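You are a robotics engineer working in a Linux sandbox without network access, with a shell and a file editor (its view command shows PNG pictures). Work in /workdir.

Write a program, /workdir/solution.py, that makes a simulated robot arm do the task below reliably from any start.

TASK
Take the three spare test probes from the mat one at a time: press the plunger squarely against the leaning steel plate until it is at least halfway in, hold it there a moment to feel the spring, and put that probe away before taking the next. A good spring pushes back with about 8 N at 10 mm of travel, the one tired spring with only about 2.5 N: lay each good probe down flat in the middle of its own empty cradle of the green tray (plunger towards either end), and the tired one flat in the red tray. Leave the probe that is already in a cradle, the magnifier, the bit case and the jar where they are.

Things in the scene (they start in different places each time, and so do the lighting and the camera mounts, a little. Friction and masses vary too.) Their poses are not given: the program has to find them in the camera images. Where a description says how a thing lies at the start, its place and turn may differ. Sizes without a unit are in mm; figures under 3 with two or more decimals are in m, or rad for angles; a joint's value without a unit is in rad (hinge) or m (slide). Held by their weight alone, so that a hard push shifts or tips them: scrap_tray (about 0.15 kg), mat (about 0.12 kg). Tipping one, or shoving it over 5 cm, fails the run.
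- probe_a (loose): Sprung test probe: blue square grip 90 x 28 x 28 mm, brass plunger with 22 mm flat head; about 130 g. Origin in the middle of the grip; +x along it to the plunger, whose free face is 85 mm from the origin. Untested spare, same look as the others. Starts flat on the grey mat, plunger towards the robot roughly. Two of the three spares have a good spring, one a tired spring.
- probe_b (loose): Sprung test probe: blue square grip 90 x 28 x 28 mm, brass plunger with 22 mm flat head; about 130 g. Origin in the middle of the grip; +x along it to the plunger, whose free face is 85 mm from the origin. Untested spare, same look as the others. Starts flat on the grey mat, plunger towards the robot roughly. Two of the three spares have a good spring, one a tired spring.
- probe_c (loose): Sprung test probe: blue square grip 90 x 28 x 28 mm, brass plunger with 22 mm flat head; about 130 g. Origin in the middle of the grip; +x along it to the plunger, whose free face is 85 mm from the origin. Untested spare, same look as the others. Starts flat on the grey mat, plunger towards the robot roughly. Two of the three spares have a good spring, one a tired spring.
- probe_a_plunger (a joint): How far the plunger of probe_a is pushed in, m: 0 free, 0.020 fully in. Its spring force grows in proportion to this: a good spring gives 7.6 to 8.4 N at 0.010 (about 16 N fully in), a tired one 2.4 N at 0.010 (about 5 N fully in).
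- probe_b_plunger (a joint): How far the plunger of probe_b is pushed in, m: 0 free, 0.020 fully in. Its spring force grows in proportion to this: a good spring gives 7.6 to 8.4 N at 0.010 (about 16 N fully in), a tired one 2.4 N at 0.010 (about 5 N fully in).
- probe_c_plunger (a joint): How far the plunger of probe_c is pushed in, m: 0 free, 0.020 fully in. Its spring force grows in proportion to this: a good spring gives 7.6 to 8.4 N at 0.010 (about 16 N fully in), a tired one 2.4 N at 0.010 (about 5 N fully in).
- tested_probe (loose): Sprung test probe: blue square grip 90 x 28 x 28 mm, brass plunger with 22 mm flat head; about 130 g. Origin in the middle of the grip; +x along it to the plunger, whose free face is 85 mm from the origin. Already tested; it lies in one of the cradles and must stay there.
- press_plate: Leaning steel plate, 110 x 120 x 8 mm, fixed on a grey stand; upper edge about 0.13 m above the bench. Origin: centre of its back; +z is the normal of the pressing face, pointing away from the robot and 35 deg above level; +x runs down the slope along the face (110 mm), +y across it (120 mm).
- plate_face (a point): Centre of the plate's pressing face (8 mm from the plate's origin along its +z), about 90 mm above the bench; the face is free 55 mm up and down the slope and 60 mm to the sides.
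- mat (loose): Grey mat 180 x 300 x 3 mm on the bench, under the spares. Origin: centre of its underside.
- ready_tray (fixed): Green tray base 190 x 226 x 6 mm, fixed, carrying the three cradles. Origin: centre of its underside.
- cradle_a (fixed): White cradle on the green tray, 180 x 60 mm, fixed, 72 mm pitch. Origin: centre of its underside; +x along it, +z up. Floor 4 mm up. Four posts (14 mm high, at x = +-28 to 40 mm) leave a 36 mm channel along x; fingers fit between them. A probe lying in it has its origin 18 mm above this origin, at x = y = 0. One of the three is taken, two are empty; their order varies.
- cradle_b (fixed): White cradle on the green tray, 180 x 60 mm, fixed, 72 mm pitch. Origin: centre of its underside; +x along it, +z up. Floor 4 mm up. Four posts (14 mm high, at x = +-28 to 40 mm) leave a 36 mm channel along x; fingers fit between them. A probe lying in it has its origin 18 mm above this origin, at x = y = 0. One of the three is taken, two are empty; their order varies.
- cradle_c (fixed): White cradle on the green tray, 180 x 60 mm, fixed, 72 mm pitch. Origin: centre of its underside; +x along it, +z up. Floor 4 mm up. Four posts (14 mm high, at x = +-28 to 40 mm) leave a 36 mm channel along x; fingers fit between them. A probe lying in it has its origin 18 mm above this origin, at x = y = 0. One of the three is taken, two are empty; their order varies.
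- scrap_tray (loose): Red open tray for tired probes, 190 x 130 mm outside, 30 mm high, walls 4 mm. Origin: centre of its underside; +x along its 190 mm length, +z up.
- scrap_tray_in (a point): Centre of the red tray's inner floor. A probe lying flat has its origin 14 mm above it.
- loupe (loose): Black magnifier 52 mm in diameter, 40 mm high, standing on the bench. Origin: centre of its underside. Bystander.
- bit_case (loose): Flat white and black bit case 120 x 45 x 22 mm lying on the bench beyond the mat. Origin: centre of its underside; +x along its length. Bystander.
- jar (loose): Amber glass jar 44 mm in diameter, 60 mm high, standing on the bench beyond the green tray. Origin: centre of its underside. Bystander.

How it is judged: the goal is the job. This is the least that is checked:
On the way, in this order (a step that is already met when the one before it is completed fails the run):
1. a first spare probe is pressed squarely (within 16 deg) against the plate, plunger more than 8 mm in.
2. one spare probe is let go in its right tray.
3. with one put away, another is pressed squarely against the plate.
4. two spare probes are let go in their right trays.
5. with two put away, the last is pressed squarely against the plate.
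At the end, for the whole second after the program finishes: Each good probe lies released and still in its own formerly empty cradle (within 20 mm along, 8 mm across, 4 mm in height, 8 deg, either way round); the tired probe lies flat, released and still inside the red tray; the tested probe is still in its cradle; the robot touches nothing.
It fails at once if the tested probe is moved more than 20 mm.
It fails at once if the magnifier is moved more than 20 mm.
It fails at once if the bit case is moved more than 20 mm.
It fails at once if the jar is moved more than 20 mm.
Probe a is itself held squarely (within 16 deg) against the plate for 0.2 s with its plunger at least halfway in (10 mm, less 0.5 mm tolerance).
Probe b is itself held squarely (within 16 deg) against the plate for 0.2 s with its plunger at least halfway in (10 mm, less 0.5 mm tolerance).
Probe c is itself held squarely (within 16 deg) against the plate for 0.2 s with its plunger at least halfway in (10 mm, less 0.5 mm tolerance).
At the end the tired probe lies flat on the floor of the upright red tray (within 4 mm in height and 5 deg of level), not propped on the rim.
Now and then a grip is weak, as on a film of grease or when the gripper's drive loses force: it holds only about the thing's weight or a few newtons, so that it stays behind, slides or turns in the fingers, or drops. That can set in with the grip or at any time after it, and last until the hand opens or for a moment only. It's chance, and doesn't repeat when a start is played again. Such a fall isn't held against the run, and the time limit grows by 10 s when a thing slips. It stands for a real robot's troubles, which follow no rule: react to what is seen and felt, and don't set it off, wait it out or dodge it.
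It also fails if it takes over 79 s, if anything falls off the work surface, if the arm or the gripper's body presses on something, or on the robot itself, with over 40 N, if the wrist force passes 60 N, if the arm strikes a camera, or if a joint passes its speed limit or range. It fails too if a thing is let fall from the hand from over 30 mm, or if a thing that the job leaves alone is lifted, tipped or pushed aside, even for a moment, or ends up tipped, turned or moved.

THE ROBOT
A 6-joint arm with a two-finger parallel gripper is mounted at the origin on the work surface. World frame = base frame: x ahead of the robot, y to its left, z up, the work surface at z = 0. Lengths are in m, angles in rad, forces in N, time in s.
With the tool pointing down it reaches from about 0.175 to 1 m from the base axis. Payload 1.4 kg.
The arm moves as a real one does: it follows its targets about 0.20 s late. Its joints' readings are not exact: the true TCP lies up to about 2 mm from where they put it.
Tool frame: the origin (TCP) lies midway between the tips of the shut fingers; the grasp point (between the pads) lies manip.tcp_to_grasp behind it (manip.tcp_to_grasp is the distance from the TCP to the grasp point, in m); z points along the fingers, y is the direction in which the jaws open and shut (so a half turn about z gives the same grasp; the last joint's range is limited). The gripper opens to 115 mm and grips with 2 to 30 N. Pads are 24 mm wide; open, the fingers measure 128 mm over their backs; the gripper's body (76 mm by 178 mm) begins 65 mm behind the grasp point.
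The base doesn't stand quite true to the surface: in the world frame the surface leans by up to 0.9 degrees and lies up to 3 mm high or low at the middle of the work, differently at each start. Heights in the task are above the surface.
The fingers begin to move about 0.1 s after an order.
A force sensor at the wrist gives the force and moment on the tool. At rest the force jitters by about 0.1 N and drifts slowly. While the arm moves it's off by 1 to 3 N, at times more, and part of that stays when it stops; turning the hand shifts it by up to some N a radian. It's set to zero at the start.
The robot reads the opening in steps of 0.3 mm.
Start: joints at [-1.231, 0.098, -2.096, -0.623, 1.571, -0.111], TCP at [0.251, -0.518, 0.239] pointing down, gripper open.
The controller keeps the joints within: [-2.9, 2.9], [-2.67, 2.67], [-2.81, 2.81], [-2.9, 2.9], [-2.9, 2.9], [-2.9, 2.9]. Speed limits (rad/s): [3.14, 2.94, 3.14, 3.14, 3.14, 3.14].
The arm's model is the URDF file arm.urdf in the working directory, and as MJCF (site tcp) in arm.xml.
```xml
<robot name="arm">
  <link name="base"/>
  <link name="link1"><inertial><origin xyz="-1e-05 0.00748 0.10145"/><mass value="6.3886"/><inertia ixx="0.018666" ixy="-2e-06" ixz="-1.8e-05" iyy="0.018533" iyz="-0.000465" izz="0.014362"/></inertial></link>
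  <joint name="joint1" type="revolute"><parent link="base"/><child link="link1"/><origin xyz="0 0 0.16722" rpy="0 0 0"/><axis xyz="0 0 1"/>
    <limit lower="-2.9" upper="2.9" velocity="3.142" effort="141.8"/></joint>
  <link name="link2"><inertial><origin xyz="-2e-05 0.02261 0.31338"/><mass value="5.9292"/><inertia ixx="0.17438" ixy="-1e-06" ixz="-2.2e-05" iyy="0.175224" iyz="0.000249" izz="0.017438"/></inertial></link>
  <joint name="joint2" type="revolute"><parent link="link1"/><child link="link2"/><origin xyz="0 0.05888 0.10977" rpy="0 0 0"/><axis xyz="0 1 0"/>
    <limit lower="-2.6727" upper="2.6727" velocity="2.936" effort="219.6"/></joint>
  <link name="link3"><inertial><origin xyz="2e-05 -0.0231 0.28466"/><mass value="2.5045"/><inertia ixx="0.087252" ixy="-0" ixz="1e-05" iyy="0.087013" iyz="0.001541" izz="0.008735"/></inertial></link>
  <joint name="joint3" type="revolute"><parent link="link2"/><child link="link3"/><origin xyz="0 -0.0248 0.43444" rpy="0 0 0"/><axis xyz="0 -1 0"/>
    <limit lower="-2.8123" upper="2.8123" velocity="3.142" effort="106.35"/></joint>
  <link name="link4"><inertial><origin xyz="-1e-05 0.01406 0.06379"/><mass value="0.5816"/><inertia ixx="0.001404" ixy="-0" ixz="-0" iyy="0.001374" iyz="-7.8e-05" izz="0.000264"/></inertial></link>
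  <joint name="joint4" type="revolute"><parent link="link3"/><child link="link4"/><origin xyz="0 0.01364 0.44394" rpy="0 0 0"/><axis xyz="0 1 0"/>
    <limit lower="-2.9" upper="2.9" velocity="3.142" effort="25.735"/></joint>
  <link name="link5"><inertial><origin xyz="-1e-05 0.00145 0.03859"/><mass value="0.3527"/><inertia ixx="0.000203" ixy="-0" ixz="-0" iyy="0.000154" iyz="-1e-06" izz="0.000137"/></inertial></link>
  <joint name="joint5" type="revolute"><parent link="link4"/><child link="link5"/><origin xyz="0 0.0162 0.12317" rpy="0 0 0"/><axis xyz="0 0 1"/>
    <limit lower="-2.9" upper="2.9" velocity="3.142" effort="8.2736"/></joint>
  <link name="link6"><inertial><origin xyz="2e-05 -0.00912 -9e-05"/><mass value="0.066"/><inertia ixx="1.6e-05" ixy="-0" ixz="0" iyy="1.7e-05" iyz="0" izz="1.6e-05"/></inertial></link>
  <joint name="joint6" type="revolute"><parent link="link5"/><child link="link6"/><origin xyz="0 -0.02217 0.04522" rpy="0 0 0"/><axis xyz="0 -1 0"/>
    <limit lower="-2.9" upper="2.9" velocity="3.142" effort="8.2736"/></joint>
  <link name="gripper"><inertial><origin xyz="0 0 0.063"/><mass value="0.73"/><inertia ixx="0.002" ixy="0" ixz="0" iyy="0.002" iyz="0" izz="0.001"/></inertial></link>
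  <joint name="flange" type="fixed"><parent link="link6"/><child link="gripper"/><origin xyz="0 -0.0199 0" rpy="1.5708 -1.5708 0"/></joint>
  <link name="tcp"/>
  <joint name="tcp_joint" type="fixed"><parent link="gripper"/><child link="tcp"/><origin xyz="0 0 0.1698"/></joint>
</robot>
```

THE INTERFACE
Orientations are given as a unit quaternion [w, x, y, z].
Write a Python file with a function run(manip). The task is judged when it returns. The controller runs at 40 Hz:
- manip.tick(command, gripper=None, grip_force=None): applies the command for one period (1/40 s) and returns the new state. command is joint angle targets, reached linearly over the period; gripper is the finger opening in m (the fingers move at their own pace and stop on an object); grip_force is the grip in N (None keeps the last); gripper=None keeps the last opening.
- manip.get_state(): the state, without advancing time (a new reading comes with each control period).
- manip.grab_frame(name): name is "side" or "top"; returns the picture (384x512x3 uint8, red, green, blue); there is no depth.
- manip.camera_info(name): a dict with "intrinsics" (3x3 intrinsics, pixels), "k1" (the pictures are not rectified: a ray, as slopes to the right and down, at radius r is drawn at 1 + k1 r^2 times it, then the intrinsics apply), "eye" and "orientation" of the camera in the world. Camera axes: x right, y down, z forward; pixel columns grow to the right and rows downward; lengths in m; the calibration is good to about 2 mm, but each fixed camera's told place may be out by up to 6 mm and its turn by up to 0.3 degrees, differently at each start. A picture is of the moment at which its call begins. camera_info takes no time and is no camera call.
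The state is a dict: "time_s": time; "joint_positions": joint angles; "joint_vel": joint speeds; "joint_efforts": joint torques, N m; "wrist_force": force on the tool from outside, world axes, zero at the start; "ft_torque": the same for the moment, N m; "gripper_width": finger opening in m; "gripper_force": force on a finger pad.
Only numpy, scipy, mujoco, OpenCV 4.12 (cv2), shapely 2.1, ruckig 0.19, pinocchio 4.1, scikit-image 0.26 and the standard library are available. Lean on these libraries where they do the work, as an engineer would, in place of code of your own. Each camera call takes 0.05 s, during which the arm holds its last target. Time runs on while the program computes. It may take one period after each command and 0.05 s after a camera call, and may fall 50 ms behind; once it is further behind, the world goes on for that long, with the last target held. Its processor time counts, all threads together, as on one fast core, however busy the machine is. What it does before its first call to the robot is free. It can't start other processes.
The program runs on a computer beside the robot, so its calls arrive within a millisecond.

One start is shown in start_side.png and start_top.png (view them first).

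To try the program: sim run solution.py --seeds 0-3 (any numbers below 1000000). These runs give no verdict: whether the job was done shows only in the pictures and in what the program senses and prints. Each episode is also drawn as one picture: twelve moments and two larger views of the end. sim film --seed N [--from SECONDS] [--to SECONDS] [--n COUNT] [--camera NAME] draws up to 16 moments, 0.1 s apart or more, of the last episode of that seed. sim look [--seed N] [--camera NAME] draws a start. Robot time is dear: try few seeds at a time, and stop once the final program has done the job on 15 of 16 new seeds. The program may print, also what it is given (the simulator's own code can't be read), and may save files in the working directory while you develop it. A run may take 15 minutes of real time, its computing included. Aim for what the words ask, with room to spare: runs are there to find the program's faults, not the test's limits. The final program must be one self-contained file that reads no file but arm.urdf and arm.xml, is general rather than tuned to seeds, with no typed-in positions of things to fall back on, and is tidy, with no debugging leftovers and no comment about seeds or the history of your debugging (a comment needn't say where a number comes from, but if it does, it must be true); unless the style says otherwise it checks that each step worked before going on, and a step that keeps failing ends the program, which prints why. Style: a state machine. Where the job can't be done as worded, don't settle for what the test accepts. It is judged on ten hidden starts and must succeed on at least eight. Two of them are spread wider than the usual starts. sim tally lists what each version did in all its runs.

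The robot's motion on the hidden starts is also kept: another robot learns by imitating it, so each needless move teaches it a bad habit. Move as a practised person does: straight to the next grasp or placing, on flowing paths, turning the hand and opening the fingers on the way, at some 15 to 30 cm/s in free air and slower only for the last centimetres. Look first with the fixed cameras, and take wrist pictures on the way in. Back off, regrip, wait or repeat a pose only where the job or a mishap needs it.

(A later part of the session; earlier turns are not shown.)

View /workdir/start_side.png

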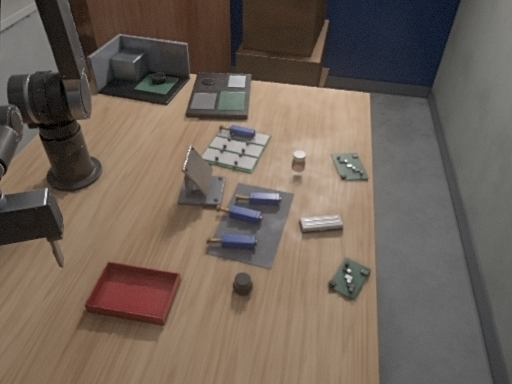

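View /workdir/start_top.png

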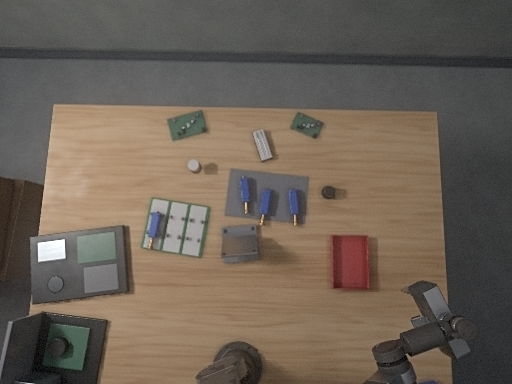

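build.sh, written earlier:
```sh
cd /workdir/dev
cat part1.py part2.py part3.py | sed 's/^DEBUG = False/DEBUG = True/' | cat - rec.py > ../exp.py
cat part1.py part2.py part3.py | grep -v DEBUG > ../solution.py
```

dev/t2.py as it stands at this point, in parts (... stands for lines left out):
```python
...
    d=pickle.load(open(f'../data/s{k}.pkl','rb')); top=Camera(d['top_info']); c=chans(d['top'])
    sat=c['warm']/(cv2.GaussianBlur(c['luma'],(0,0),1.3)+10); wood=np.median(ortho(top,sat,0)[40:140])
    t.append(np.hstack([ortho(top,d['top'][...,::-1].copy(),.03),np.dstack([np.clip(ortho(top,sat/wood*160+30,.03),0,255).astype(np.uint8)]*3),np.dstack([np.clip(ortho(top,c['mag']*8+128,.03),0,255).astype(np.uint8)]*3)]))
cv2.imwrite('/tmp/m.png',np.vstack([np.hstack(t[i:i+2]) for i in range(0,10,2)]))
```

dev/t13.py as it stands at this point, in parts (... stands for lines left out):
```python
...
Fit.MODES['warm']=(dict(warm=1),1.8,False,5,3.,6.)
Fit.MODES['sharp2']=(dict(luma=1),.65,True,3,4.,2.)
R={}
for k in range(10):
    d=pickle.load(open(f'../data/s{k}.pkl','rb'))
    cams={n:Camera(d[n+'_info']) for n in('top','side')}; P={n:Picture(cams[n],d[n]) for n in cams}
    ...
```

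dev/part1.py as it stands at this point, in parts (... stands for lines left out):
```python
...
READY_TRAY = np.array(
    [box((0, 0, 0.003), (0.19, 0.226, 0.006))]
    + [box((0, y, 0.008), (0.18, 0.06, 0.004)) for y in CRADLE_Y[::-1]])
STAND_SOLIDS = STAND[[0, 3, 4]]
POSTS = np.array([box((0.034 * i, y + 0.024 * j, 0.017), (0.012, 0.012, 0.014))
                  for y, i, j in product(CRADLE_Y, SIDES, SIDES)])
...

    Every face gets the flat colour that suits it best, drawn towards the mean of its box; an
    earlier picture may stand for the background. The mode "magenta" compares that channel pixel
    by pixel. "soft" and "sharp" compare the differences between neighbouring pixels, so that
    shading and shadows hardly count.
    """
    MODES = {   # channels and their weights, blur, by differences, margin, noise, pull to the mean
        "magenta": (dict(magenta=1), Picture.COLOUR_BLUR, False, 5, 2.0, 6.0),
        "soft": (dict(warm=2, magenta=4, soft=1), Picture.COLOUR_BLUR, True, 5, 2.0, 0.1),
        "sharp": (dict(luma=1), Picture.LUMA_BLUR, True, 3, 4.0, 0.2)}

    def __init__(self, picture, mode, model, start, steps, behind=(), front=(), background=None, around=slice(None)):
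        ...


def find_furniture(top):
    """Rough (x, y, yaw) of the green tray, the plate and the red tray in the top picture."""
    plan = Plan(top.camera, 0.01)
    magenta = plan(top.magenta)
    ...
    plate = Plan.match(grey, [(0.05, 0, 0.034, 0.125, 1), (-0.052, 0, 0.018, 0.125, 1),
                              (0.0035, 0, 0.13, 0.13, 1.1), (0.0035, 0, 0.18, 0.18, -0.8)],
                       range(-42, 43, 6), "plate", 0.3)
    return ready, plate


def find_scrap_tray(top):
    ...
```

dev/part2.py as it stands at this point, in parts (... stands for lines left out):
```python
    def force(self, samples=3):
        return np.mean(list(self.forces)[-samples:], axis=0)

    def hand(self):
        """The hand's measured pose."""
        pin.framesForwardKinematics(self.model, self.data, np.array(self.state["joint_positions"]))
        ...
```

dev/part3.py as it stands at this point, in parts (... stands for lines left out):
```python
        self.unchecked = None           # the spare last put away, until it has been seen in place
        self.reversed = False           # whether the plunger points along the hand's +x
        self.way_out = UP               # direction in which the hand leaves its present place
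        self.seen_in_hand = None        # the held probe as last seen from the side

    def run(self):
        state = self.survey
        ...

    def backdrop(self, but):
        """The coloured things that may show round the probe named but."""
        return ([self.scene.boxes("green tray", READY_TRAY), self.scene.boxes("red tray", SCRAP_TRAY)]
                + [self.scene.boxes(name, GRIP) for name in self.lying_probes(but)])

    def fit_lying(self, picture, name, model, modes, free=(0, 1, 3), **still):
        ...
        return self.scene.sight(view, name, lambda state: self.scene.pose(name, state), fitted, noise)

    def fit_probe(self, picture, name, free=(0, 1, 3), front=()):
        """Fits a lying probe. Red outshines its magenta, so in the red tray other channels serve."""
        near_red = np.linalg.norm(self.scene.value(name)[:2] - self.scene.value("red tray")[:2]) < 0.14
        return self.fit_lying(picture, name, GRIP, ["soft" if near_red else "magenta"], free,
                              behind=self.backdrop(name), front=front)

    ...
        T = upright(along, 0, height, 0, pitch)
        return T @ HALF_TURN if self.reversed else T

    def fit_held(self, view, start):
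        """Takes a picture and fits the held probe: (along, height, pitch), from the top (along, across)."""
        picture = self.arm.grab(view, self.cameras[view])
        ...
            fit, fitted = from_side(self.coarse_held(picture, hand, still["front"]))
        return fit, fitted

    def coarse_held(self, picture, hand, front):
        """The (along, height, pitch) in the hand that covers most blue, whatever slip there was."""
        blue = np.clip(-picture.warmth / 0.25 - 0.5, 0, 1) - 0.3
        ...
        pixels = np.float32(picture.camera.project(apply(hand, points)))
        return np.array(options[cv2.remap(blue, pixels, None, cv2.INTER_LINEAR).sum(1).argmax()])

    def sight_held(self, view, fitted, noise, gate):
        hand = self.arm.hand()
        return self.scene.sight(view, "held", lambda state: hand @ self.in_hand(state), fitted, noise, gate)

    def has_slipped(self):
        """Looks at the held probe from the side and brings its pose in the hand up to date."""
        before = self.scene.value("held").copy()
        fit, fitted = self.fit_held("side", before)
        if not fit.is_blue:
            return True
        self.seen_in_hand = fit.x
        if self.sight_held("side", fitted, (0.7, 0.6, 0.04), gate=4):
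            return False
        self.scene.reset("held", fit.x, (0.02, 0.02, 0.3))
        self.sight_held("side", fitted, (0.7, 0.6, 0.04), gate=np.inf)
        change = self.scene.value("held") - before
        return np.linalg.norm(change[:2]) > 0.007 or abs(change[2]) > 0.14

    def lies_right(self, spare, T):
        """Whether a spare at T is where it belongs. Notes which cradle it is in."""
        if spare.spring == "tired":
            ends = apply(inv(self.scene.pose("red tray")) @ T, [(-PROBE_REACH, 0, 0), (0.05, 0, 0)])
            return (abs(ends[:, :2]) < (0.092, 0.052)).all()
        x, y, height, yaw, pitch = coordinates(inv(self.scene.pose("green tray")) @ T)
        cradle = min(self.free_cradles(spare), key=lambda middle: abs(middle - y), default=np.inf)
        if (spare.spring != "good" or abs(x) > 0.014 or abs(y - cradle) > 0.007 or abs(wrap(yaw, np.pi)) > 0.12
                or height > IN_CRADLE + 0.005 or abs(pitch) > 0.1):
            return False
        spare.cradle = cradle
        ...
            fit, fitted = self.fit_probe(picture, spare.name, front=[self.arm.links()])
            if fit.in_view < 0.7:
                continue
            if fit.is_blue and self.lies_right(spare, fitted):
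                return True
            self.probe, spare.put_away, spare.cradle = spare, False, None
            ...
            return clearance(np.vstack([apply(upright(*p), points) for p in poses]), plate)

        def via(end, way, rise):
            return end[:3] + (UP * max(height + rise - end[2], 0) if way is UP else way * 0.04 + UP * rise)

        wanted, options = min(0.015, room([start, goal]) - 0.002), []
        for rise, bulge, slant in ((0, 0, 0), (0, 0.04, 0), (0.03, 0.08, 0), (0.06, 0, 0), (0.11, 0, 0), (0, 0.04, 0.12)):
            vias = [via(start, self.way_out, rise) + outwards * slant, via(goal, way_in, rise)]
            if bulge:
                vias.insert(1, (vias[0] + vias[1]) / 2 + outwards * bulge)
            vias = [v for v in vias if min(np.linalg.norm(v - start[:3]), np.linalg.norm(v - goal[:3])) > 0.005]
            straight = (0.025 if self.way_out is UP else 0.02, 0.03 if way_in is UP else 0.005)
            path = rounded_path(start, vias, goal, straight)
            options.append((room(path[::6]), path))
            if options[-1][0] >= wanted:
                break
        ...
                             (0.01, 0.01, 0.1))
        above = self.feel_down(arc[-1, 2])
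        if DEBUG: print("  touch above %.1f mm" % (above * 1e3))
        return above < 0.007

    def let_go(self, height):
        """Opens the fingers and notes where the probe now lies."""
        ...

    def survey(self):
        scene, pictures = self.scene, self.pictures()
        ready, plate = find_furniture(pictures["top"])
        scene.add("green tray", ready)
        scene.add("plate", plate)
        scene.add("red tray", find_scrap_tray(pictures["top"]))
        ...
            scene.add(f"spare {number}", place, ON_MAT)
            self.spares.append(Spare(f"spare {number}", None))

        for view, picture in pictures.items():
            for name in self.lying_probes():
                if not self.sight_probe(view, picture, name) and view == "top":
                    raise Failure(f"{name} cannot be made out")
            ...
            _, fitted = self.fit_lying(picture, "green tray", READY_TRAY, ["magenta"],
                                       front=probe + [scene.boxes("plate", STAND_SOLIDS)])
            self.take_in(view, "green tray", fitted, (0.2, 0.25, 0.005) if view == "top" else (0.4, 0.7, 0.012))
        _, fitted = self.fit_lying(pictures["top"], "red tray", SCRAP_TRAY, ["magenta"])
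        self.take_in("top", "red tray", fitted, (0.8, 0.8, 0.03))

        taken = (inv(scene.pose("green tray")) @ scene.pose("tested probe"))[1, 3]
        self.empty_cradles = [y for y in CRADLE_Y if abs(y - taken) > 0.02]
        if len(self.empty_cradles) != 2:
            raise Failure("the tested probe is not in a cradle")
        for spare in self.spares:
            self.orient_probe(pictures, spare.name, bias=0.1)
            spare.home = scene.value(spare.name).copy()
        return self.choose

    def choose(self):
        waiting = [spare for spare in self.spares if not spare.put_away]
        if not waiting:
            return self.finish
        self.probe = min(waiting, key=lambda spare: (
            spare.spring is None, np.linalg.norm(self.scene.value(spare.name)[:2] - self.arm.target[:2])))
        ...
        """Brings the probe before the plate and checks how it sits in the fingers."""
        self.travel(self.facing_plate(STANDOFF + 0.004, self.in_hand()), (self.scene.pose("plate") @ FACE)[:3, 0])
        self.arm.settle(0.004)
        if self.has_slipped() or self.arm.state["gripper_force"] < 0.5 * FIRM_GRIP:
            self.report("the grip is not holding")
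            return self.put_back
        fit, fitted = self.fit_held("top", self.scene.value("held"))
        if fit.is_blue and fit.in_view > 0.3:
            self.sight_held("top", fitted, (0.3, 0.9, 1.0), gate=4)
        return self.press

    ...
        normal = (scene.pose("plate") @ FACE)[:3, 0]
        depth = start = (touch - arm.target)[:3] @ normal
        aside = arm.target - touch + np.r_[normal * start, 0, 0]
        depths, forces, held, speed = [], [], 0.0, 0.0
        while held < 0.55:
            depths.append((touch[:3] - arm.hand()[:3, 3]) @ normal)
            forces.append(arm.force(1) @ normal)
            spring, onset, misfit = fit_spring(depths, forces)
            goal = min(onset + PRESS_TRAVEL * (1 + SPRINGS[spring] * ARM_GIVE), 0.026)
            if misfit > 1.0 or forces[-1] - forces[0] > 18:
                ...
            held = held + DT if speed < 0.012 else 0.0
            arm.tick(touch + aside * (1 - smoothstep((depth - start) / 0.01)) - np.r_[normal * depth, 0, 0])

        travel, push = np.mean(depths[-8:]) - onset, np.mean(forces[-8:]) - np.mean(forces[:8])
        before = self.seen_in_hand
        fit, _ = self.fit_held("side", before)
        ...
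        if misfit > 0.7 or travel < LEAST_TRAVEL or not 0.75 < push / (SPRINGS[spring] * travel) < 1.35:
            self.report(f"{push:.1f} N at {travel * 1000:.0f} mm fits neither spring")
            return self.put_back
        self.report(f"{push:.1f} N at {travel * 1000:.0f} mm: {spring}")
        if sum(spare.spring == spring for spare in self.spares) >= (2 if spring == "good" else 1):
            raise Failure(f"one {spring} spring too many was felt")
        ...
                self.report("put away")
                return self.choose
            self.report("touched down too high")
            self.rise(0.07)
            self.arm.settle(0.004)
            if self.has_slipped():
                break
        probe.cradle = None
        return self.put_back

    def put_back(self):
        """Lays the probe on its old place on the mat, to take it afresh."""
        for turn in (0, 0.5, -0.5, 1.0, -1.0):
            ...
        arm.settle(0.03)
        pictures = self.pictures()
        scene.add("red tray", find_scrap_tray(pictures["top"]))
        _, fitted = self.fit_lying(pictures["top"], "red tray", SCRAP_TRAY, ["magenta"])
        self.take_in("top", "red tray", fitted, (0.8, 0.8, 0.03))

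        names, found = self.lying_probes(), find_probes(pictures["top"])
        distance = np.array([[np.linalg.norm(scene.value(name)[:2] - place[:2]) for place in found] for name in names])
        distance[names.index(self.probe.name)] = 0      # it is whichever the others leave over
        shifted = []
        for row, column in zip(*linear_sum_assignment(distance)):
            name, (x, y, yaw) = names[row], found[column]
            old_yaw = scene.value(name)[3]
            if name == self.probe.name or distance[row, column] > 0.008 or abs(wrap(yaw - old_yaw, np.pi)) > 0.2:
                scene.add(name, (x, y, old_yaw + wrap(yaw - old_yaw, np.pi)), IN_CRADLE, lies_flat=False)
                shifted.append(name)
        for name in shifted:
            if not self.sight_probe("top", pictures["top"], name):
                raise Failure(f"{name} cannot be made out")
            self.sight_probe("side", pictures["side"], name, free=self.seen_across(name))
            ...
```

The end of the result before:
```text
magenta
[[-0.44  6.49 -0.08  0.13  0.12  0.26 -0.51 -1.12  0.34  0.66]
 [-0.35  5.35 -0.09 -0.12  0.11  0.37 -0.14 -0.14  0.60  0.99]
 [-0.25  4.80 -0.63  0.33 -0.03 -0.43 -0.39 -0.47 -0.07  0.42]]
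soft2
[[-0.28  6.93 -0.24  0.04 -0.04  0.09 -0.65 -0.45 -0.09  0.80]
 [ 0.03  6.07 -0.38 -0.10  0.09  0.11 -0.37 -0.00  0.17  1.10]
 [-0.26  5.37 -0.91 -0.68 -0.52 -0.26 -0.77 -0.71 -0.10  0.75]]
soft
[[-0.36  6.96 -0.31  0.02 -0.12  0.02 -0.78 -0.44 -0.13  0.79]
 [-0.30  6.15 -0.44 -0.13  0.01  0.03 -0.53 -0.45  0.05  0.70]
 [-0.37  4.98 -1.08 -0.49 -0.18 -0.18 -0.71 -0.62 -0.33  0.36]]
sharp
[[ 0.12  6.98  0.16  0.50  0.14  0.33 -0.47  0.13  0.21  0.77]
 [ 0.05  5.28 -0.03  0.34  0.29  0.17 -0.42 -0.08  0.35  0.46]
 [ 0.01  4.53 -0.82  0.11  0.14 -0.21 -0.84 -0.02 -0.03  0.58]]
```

```bash
cd /workdir/dev; sed -e 's/for k in range(10)/for k in [1]/' -e '/^for k in sorted/,$d' t13.py > t14.py; cat >> t14.py <<'E'
t=[]
for v,(x0,y0) in(('side',(130,90)),('top',(120,120))):
    z=5; im=cv2.resize(d[v][y0:y0+190,x0:x0+200,::-1],None,fx=z,fy=z,interpolation=cv2.INTER_CUBIC)
    for n,m in((0,PROBE),(1,PROBE),(2,PROBE),('mat',MAT),('plate',STAND),('ready',READY_TRAY),('red',SCRAP_TRAY)):
      for q in cams[v].project(sc.boxes(n,m)):
        for k in QUADS: cv2.polylines(im,[np.int32((q[k]-(x0,y0)+.5)*z)],True,(0,0,255))
    t.append(im)
cv2.imwrite('/tmp/m.png',np.hstack(t)); print(sc.mean[:15]*1e3)
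E
python3 t14.py
```

View /tmp/m.png

```text
1 [-0.92  0.32  0.51]
[ 2.45 -1.31 -0.87  1.14  2.24  0.88 -0.97 -3.45  1.11  2.32 -0.90 -1.19 -0.92  5.56  8.90]
```

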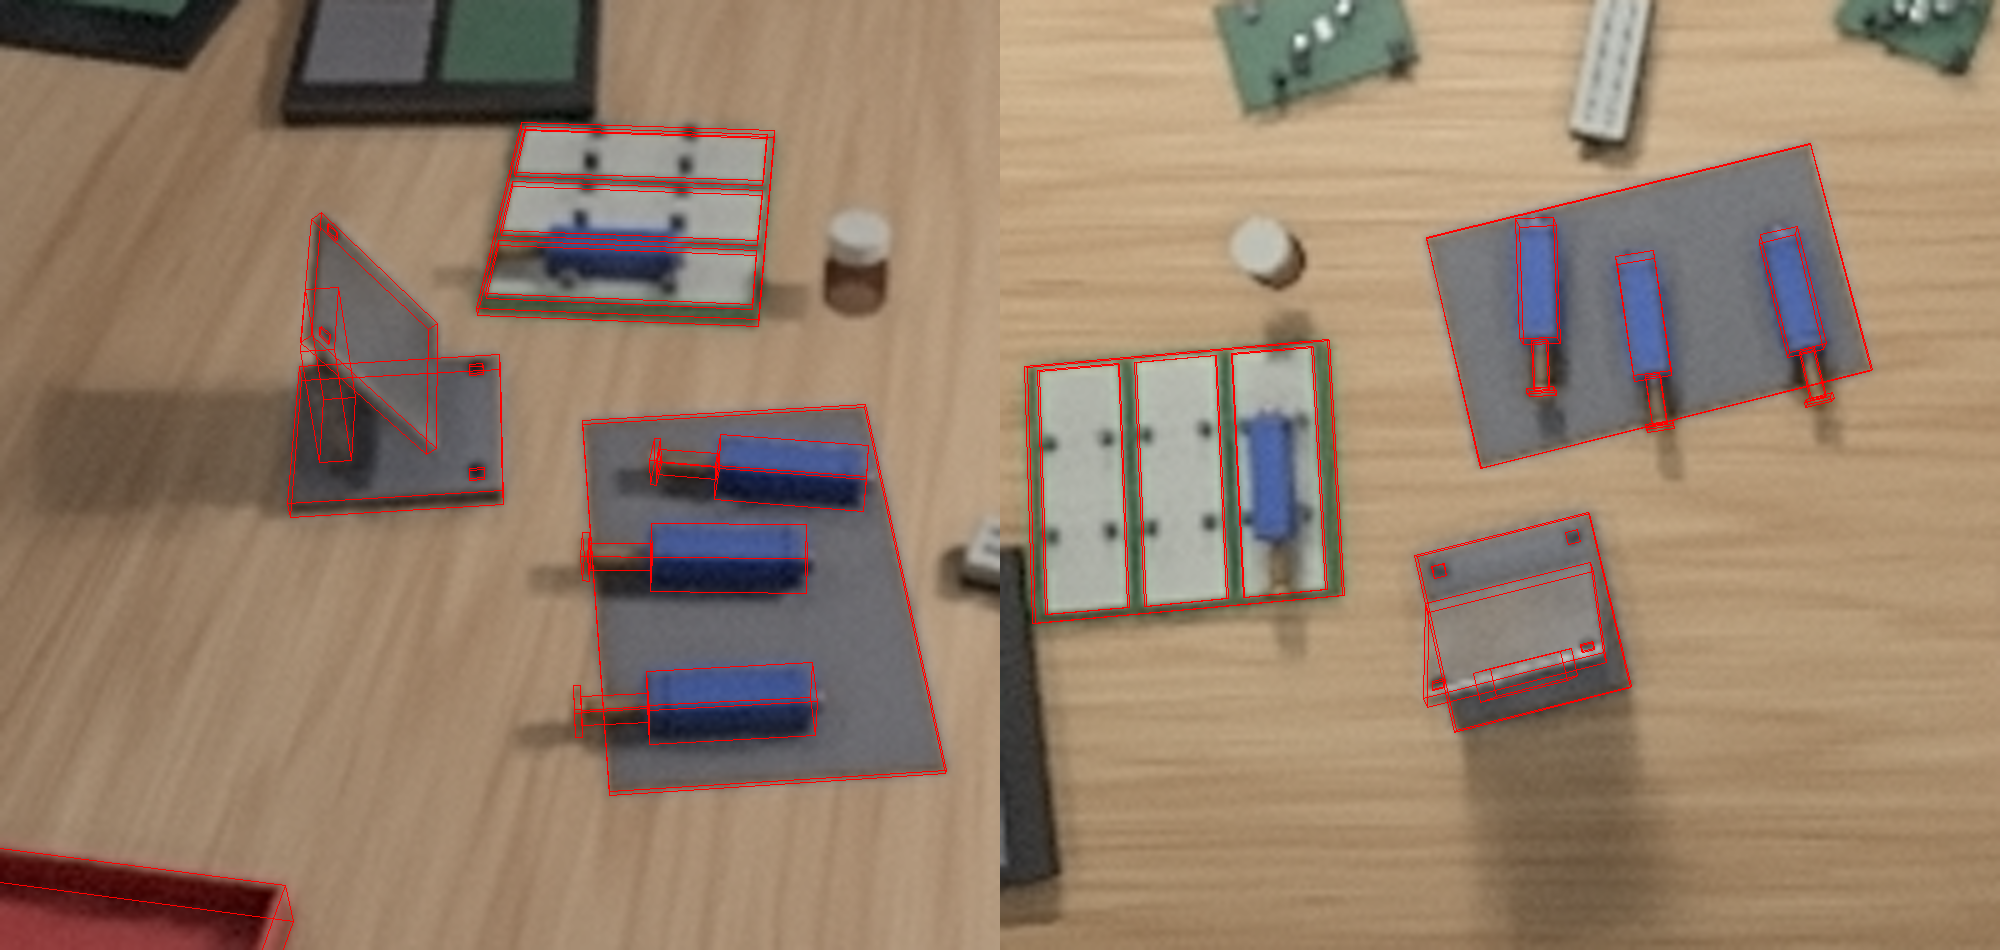

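```bash
cd /workdir/dev; python3 - <<'E'
s=open('part1.py').read()
s=s.replace('STAND_SOLIDS = STAND','MAT = np.array([box((0, 0, 0.0015), (0.18, 0.3, 0.003))])\nSTAND_SOLIDS = STAND')
s=s.replace('    return ready, plate\n','    return ready, mat, plate\n').replace('of the green tray, the plate and the red tray in','of the green tray, the mat and the plate in')
s=s.replace('''        "sharp": (dict(luma''','''        "colour": (dict(warm=2, magenta=4), Picture.COLOUR_BLUR, True, 5, 2.0, 3.0),
        "sharp": (dict(luma''')
s=s.replace('"soft" and "sharp" compare','The other modes compare')
open('part1.py','w').write(s)
s=open('part2.py').read()
s=s.replace('''    def hand(self):''','''    def moment(self):
        return np.array(self.state["ft_torque"])

    def hand(self):''')
open('part2.py','w').write(s)

s=open('part3.py').read()
def rep(a,b,c):
    global s
    i=s.index(a); j=s.index(b,i); s=s[:i]+c+s[j:]
rep('    def fit_held(','    def coarse_held','''    def fit_held(self, picture, placed, start, steps):
        """Fits the held probe, whose pose in the hand is placed(x), between the fingers."""
        hand = self.arm.hand()
        both = apply(hand, fingers(self.arm.width))
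        far, near = both[np.argsort(-np.linalg.norm(both.mean(1) - picture.camera.pose[:3, 3], axis=1))]
        moved = [self.scene.boxes(spare.name, GRIP) for spare in self.spares if spare.grasps and spare is not self.probe]
        gone = [apply(self.scene.on_bench(spare.home), GRIP) for spare in self.spares if spare.grasps]
        turn = HALF_TURN if self.reversed else EYE
        fit = Fit(picture, HM, lambda x: apply(hand @ placed(x) @ turn, HELD_GRIP), start, steps,
                  behind=gone + moved + [[far]], front=[[near], apply(hand, PALM_SHELL)],
                  background=self.backgrounds[picture.camera])
        if DEBUG: print("  held", np.round(fit.x, 4), "from", np.round(start, 4), "expl %.2f view %.2f warmth %.2f" % (fit.explained, fit.in_view, fit.warmth))
        return fit, hand @ placed(fit.x) @ turn

    def held_from_side(self, picture, start):
        return self.fit_held(picture, lambda x: upright(x[0], 0, x[1], 0, x[2]), start, (0.003, 0.003, 0.04))[0]

    def held_from_top(self, picture):
        along, height, pitch = self.scene.value("held")
        return self.fit_held(picture, lambda x: upright(*x, height, 0, pitch), (along, 0), (0.003, 0.003))

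''')
rep('    def coarse_held','        spots =','''    def coarse_held(self, picture):
        """The (along, height, pitch) in the hand that covers most blue, whatever slip there was."""
        hand = self.arm.hand()
        blue = np.clip(-picture.warmth / 0.25, 0, 1) - 0.3
        for corners in np.concatenate([apply(hand, np.r_[fingers(self.arm.width), PALM_SHELL])]
                                      + [self.scene.boxes(name, GRIP) for name in self.lying_probes(self.probe.name)]):
            cv2.fillConvexPoly(blue, cv2.convexHull(np.int32(np.round(picture.camera.project(corners)))), 0)
''')
rep('    def sight_held','    def lies_right','''    def has_slipped(self):
        """Looks at the probe before the plate. If it sits right, that sighting ties the top camera to the arm."""
        pictures, held, hand = self.pictures(), self.scene.value("held"), self.arm.hand()
        top, fitted = self.held_from_top(pictures["top"])
        side = self.held_from_side(pictures["side"], held)
        shifts = (abs(top.x[0] - held[0]) if top.is_blue else np.inf,
                  np.linalg.norm(side.x[:2] - held[:2]) + 0.045 * abs(side.x[2] - held[2]) if side.is_blue else np.inf)
        if DEBUG: print("  shifts", np.round(np.array(shifts) * 1e3, 1))
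        if min(shifts) > 0.006:
            return True
        if top.is_blue:
            self.scene.sight("top", "held", lambda state: hand @ self.in_hand(state), fitted, (0.35, 0.8, 1.0), gate=4)
        return False

    def find_in_hand(self):
        """Finds anew how the probe sits in the fingers."""
        picture = self.arm.grab("side", self.cameras["side"])
        fits = [self.held_from_side(picture, start) for start in (self.scene.value("held"), self.coarse_held(picture))]
        best = min(fits, key=lambda fit: fit.warmth)
        if best.is_blue:
            self.scene.reset("held", best.x, (0.004, 0.004, 0.1))

''')
s=s.replace("        self.seen_in_hand = None        # the held probe as last seen from the side\n","        self.backgrounds = {}           # each camera's first picture\n")
s=s.replace('''GRIP, ["soft" if near_red else "magenta"], free,''','''GRIP, ["colour"], free,''')
s=s.replace('''        """Fits a lying probe. Red outshines its magenta, so in the red tray other channels serve."""
        near_red = np.linalg.norm(self.scene.value(name)[:2] - self.scene.value("red tray")[:2]) < 0.14
''','')
s=s.replace('''        return ([self.scene.boxes("green tray", READY_TRAY), self.scene.boxes("red tray", SCRAP_TRAY)]
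''','''        return ([self.scene.boxes(*thing) for thing in (("mat", MAT), ("green tray", READY_TRAY), ("red tray", SCRAP_TRAY))]
''')
s=s.replace('''        ready, plate = find_furniture(pictures["top"])
''','''        self.backgrounds = {picture.camera: picture for picture in pictures.values()}
        ready, mat, plate = find_furniture(pictures["top"])
        scene.add("mat", mat)
''')
rep('        for view, picture in pictures.items():\n            for name in','        taken =','''        _, fitted = self.fit_lying(pictures["top"], "red tray", SCRAP_TRAY, ["magenta"])
        self.take_in("top", "red tray", fitted, (0.8, 0.8, 0.03))
        for name in self.lying_probes():
            if not self.sight_probe("top", pictures["top"], name):
                raise Failure(f"{name} cannot be made out")
        for view, picture in pictures.items():
            probes = [scene.boxes(name, PROBE) for name in self.lying_probes()]
            for name, model, first, still in (
                    ("mat", MAT, "soft", dict(front=probes + [scene.boxes("plate", STAND_SOLIDS)])),
                    ("plate", STAND, "soft", dict(behind=[scene.boxes("green tray", READY_TRAY)] + probes)),
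                    ("green tray", READY_TRAY, "magenta", dict(front=probes + [scene.boxes("plate", STAND_SOLIDS)]))):
                _, fitted = self.fit_lying(picture, name, model, [first, "sharp"], **still)
                if not self.take_in(view, name, fitted, (0.25, 0.25, 0.008)) and view == "top":
                    raise Failure(f"the {name} cannot be made out")

''')
rep('''        if self.has_slipped() or self.arm.state''','    def press','''        if self.has_slipped() or self.arm.state["gripper_force"] < 0.5 * FIRM_GRIP:
            self.report("the grip is not holding")
            return self.slipped
        return self.press

''')
rep('        travel, push =','        self.report(f"{push:.1f} N at {travel * 1000:.0f} mm: ','''        travel = np.mean(depths[-8:]) - onset
        force, moment = np.split(np.mean(loads[-8:], 0) - np.mean(loads[:10], 0), 2)
        push = force @ normal
        # The moment shows how far to the side of its due line the plunger meets the plate.
        hand = arm.hand()
        lever = apply(hand @ self.in_hand(), (travel - PROBE_REACH, 0, 0)) - apply(hand, (0, 0, SENSOR_HEIGHT))
        astray = (moment - np.cross(lever, force)) @ hand[:3, 1] / max(push, 1)
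        if DEBUG: print("  press", spring, "onset %.1f travel %.1f push %.2f misfit %.2f astray %.1f" % (onset * 1e3, travel * 1e3, push, misfit, astray * 1e3))
        if (misfit > 0.7 or travel < LEAST_TRAVEL or not 0.75 < push / (SPRINGS[spring] * travel) < 1.35
                or abs(astray) > 0.04 or self.has_slipped()):
            self.report(f"{push:.1f} N at {travel * 1000:.0f} mm, but the probe has not stayed put in the fingers")
            return self.slipped
''')
s=s.replace("depths, forces, held, speed = [], [], 0.0, 0.0","depths, forces, loads, held, speed = [], [], [], 0.0, 0.0").replace("            spring, onset, misfit = fit_spring","            loads.append(np.r_[arm.force(1), arm.moment()])\n            spring, onset, misfit = fit_spring")
s=s.replace('''            self.rise(0.07)
            self.arm.settle(0.004)
            if self.has_slipped():
                break
''','''            self.rise(0.07)
''')
s=s.replace('''    def put_back(self):''','''    def slipped(self):
        self.find_in_hand()
        return self.put_back

    def put_back(self):''')
s=s.replace('''        self.has_slipped()
        return self.put_back
''','''        return self.slipped
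''')
s=s.replace('''        wanted, options = min(0.015, room([start, goal]) - 0.002), []
''','''        straight = (0.025, 0.03 if way_in is UP else 0.005)
        wanted, options = min(0.012, room([start + (*self.way_out * straight[0], 0, 0), goal]) - 0.002), []
''').replace('''            straight = (0.025 if self.way_out is UP else 0.02, 0.03 if way_in is UP else 0.005)
''','').replace('options.append((room(path[::6]), path))','options.append((room(path[np.linalg.norm(path[:, :3] - start[:3], axis=1) >= straight[0]][::5].tolist() + [goal]), path))')
s=s.replace('way * 0.04 + UP','way * 0.05 + UP')
s=s.replace('''            if fit.is_blue and self.lies_right''','''            if DEBUG: print("  PLACED", view, np.round(coordinates(inv(self.scene.pose("green tray" if spare.spring == "good" else "red tray")) @ fitted) * 1e3, 1))
            if fit.is_blue and self.lies_right''')
s=s.replace('''        return above < 0.007
''','''        if abs(askew) <= 0.1 and -0.008 < above < 0.007:
            self.note_floor(rest, above)
        return above < 0.007

    def note_floor(self, rest, above):
        """Corrects the bench plane by the height at which the probe touched down."""
        scene, hand = self.scene, self.arm.hand()
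        bench = (*rest[:2, 3], 0, 0, 0)
        hand[2, 3] = (rest @ inv(self.in_hand()))[2, 3] + above
        height = rest[2, 3] - scene.on_bench(bench)[2, 3]
        scene.update(("held", "bench"), lambda state: (
            (hand @ self.in_hand(state))[2:3, 3] - scene.on_bench(bench, state)[2, 3] - height), [0.001], gate=3.5)
''')
open('part3.py','w').write(s)
s=open('part1.py').read()
s=s.replace('TRIES = 5 ','SENSOR_HEIGHT = 0.1583                  # of the wrist flange above the grasp point\nTRIES = 5 ')+'HM = "soft"  # DEBUG\n'
open('part1.py','w').write(s)
E
sh build.sh; cd ..; cat > dev/go.sh <<'E'
cd /workdir; sim run exp.py --seeds $1 > /tmp/out_$1.txt; grep -vE "^    (green|mat|plate|red|probe)|upd|  fit |travel \[[^,]*\]" /tmp/out_$1.txt | sed 's/np.float64//g'
E
sh dev/go.sh 1; sh dev/go.sh 9; sh dev/go.sh 20
```

```text
seed 1: ran (31.54 s, 0.77 s of it while the program computed)
  peaks (forces smoothed over 0.04 s; joint_speed as a share of its limit): {'wrist_N': 13.13, 'joint_speed': 0.46}
  printed:
      held [0.0026 0.0018] from [0.0054 0.    ] expl 0.87 view 0.68 warmth -0.74
      held [ 0.0116 -0.003   0.0686] from [ 0.0054 -0.0065  0.0017] expl 0.85 view 0.75 warmth -0.46
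      shifts [ 2.8 10.2]
      press tired onset 0.5 travel 14.3 push 3.55 misfit 0.19 astray -16.3
      held [0.0025 0.0011] from [0.005 0.   ] expl 0.88 view 0.69 warmth -0.74
      held [ 0.0071 -0.0031  0.1122] from [ 0.005  -0.0057  0.0012] expl 0.81 view 0.74 warmth -0.43
      shifts [2.5 8.4]
      7.8 s  spare 3: 3.6 N at 14 mm: tired
      travel [(-0.001), (0.01)]
      touch above 3.0 mm
     11.3 s  spare 3: put away
      PLACED top [19.6  0.7 18.   9.6  0. ]
      held [0.0034 0.    ] from [0.0056 0.    ] expl 0.88 view 0.67 warmth -0.72
      held [ 0.0098 -0.0055  0.0611] from [ 0.0056 -0.0064  0.0018] expl 0.85 view 0.76 warmth -0.44
      shifts [2.2 7. ]
      press good onset -1.0 travel 13.8 push 11.28 misfit 0.19 astray -9.9
      held [0.0028 0.001 ] from [0.005 0.   ] expl 0.88 view 0.70 warmth -0.72
      held [ 0.0063 -0.0049  0.0996] from [ 0.005  -0.006   0.0018] expl 0.82 view 0.75 warmth -0.38
      shifts [2.3 6.1]
     17.5 s  spare 2: 11.3 N at 14 mm: good
      touch above -0.7 mm
     20.4 s  spare 2: put away
      PLACED top [ 2.1  1.3 24.   3.2  0. ]
      held [0.0049 0.0001] from [0.0055 0.    ] expl 0.88 view 0.69 warmth -0.74
      held [ 0.01   -0.0062  0.0649] from [ 0.0055 -0.0065  0.002 ] expl 0.83 view 0.76 warmth -0.47
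      shifts [0.6 7.4]
      press good onset 1.5 travel 13.6 push 11.01 misfit 0.18 astray -12.2
      held [0.005  0.0006] from [0.0054 0.    ] expl 0.89 view 0.72 warmth -0.72
      held [ 0.009  -0.0048  0.0684] from [ 0.0054 -0.0064  0.002 ] expl 0.76 view 0.75 warmth -0.42
      shifts [0.4 7. ]
     26.2 s  spare 1: 11.0 N at 14 mm: good
      touch above -0.1 mm
     29.2 s  spare 1: put away
      PLACED side [ 1.9 73.5 24.  18.2  0. ]
    All three spares are tested and put away.
    log /workdir/logs/0.7540.pkl
seed 1 drawn, picture: /workdir/pics/film_15_1.png
1 run
seed 9: ran (30.05 s, 0.85 s of it while the program computed)
  peaks (forces smoothed over 0.04 s; joint_speed as a share of its limit): {'wrist_N': 11.24, 'joint_speed': 0.5}
  printed:
      held [ 0.0083 -0.0003] from [0.0056 0.    ] expl 0.87 view 0.72 warmth -0.73
      held [ 0.0097 -0.0075 -0.0269] from [ 0.0056 -0.0065  0.0018] expl 0.80 view 0.78 warmth -0.18
      shifts [2.7 5.5]
      press good onset 1.5 travel 13.4 push 10.75 misfit 0.25 astray -12.6
      held [ 0.006  -0.0001] from [0.0061 0.    ] expl 0.92 view 0.73 warmth -0.68
      held [ 0.0118 -0.007   0.0564] from [ 0.0061 -0.007   0.0023] expl 0.79 view 0.77 warmth -0.17
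      shifts [0.  8.2]
      7.8 s  spare 3: 10.8 N at 13 mm: good
      touch above -2.5 mm
     10.6 s  spare 3: put away
      PLACED top [  2.3 -73.9  24.  -24.5   0. ]
      held [ 0.01   -0.0012] from [0.0055 0.    ] expl 0.86 view 0.73 warmth -0.65
      held [ 0.0078 -0.0093  0.0049] from [ 0.0055 -0.0065  0.002 ] expl 0.79 view 0.79 warmth -0.18
      shifts [4.5 3.8]
      press good onset -2.5 travel 13.7 push 11.05 misfit 0.21 astray -14.2
      held [ 0.0076 -0.0013] from [0.0063 0.    ] expl 0.88 view 0.74 warmth -0.65
      held [ 0.0093 -0.0086  0.0865] from [ 0.0063 -0.0073  0.0028] expl 0.78 view 0.78 warmth -0.20
      shifts [1.3 7. ]
     15.8 s  spare 1: 11.1 N at 14 mm: good
      touch above -0.6 mm
     18.9 s  spare 1: put away
      PLACED top [ 1.3 71.1 24.  -7.6 -0. ]
      held [ 0.0096 -0.0003] from [0.0055 0.    ] expl 0.85 view 0.72 warmth -0.67
      held [ 0.0086 -0.0072  0.0139] from [ 0.0055 -0.0064  0.0017] expl 0.80 view 0.78 warmth -0.21
      shifts [4.  3.7]
      press tired onset -1.2 travel 14.0 push 3.64 misfit 0.24 astray -1.3
      held [ 0.0067 -0.0009] from [0.0065 0.    ] expl 0.88 view 0.72 warmth -0.67
      held [ 0.0094 -0.0073  0.0848] from [ 0.0065 -0.0069  0.0022] expl 0.78 view 0.77 warmth -0.19
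      shifts [0.2 6.7]
     24.6 s  spare 2: 3.6 N at 14 mm: tired
      travel [(0.006), (0.011)]
      touch above 1.3 mm
     27.7 s  spare 2: put away
      PLACED side [19.9 -0.5 18.  -1.8  0. ]
    All three spares are tested and put away.
    log /workdir/logs/0.7657.pkl
seed 9 drawn, picture: /workdir/pics/film_16_9.png
1 run
seed 20: ran (32.11 s, 0.86 s of it while the program computed)
  peaks (forces smoothed over 0.04 s; joint_speed as a share of its limit): {'wrist_N': 12.31, 'joint_speed': 0.45}
  printed:
      held [ 0.0028 -0.0033] from [0.0055 0.    ] expl 0.88 view 0.68 warmth -0.89
      held [ 0.0053 -0.0083  0.0194] from [ 0.0055 -0.0065  0.0018] expl 0.81 view 0.79 warmth -0.44
      shifts [2.7 2.6]
      press good onset 3.3 travel 13.5 push 10.44 misfit 0.25 astray -12.7
      held [ 0.0018 -0.0002] from [0.0046 0.    ] expl 0.86 view 0.72 warmth -0.86
      held [ 0.0029 -0.0059  0.0732] from [ 0.0046 -0.0066  0.0019] expl 0.79 view 0.77 warmth -0.52
      shifts [2.7 5. ]
      7.8 s  spare 3: 10.4 N at 13 mm: good
      touch above 0.2 mm
     10.7 s  spare 3: put away
      PLACED top [ 2.4  0.2 24.  18.2  0. ]
      held [ 0.0026 -0.0005] from [0.0056 0.    ] expl 0.89 view 0.69 warmth -0.86
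      held [ 0.0084 -0.007  -0.0146] from [ 0.0056 -0.0064  0.0018] expl 0.83 view 0.78 warmth -0.46
      shifts [3.  3.6]
      press good onset -0.5 travel 13.7 push 11.00 misfit 0.21 astray -14.1
      held [ 0.005  -0.0002] from [0.0051 0.    ] expl 0.89 view 0.74 warmth -0.81
      held [ 0.0093 -0.0053  0.0075] from [ 0.0051 -0.006   0.0014] expl 0.79 view 0.78 warmth -0.54
      shifts [0.1 4.5]
     16.6 s  spare 1: 11.0 N at 14 mm: good
      touch above -0.1 mm
     19.6 s  spare 1: put away
      PLACED top [ 2.3 71.8 24.   3.   0. ]
      held [ 0.0026 -0.0004] from [0.0055 0.    ] expl 0.89 view 0.69 warmth -0.92
      held [ 0.0093 -0.0077 -0.0495] from [ 0.0055 -0.0064  0.0017] expl 0.80 view 0.79 warmth -0.47
      shifts [3.  6.3]
      press tired onset 0.3 travel 14.2 push 3.52 misfit 0.19 astray -10.4
      held [ 0.0034 -0.0002] from [0.0049 0.    ] expl 0.90 view 0.72 warmth -0.86
      held [ 0.0095 -0.0058 -0.0027] from [ 0.0049 -0.0061  0.0015] expl 0.77 view 0.78 warmth -0.51
      shifts [1.4 4.9]
     26.1 s  spare 2: 3.5 N at 14 mm: tired
      touch above 0.1 mm
     29.8 s  spare 2: put away
      PLACED side [ 20.7  -2.1  18.  -27.7   0. ]
    All three spares are tested and put away.
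    log /workdir/logs/0.7246.pkl
seed 20 drawn, picture: /workdir/pics/film_17_20.png
1 run
```

View /workdir/pics/film_17_20.png

```bash
cd /workdir; python3 dev/plot.py logs/0.7246.pkl 0 21
```

View /tmp/m.png

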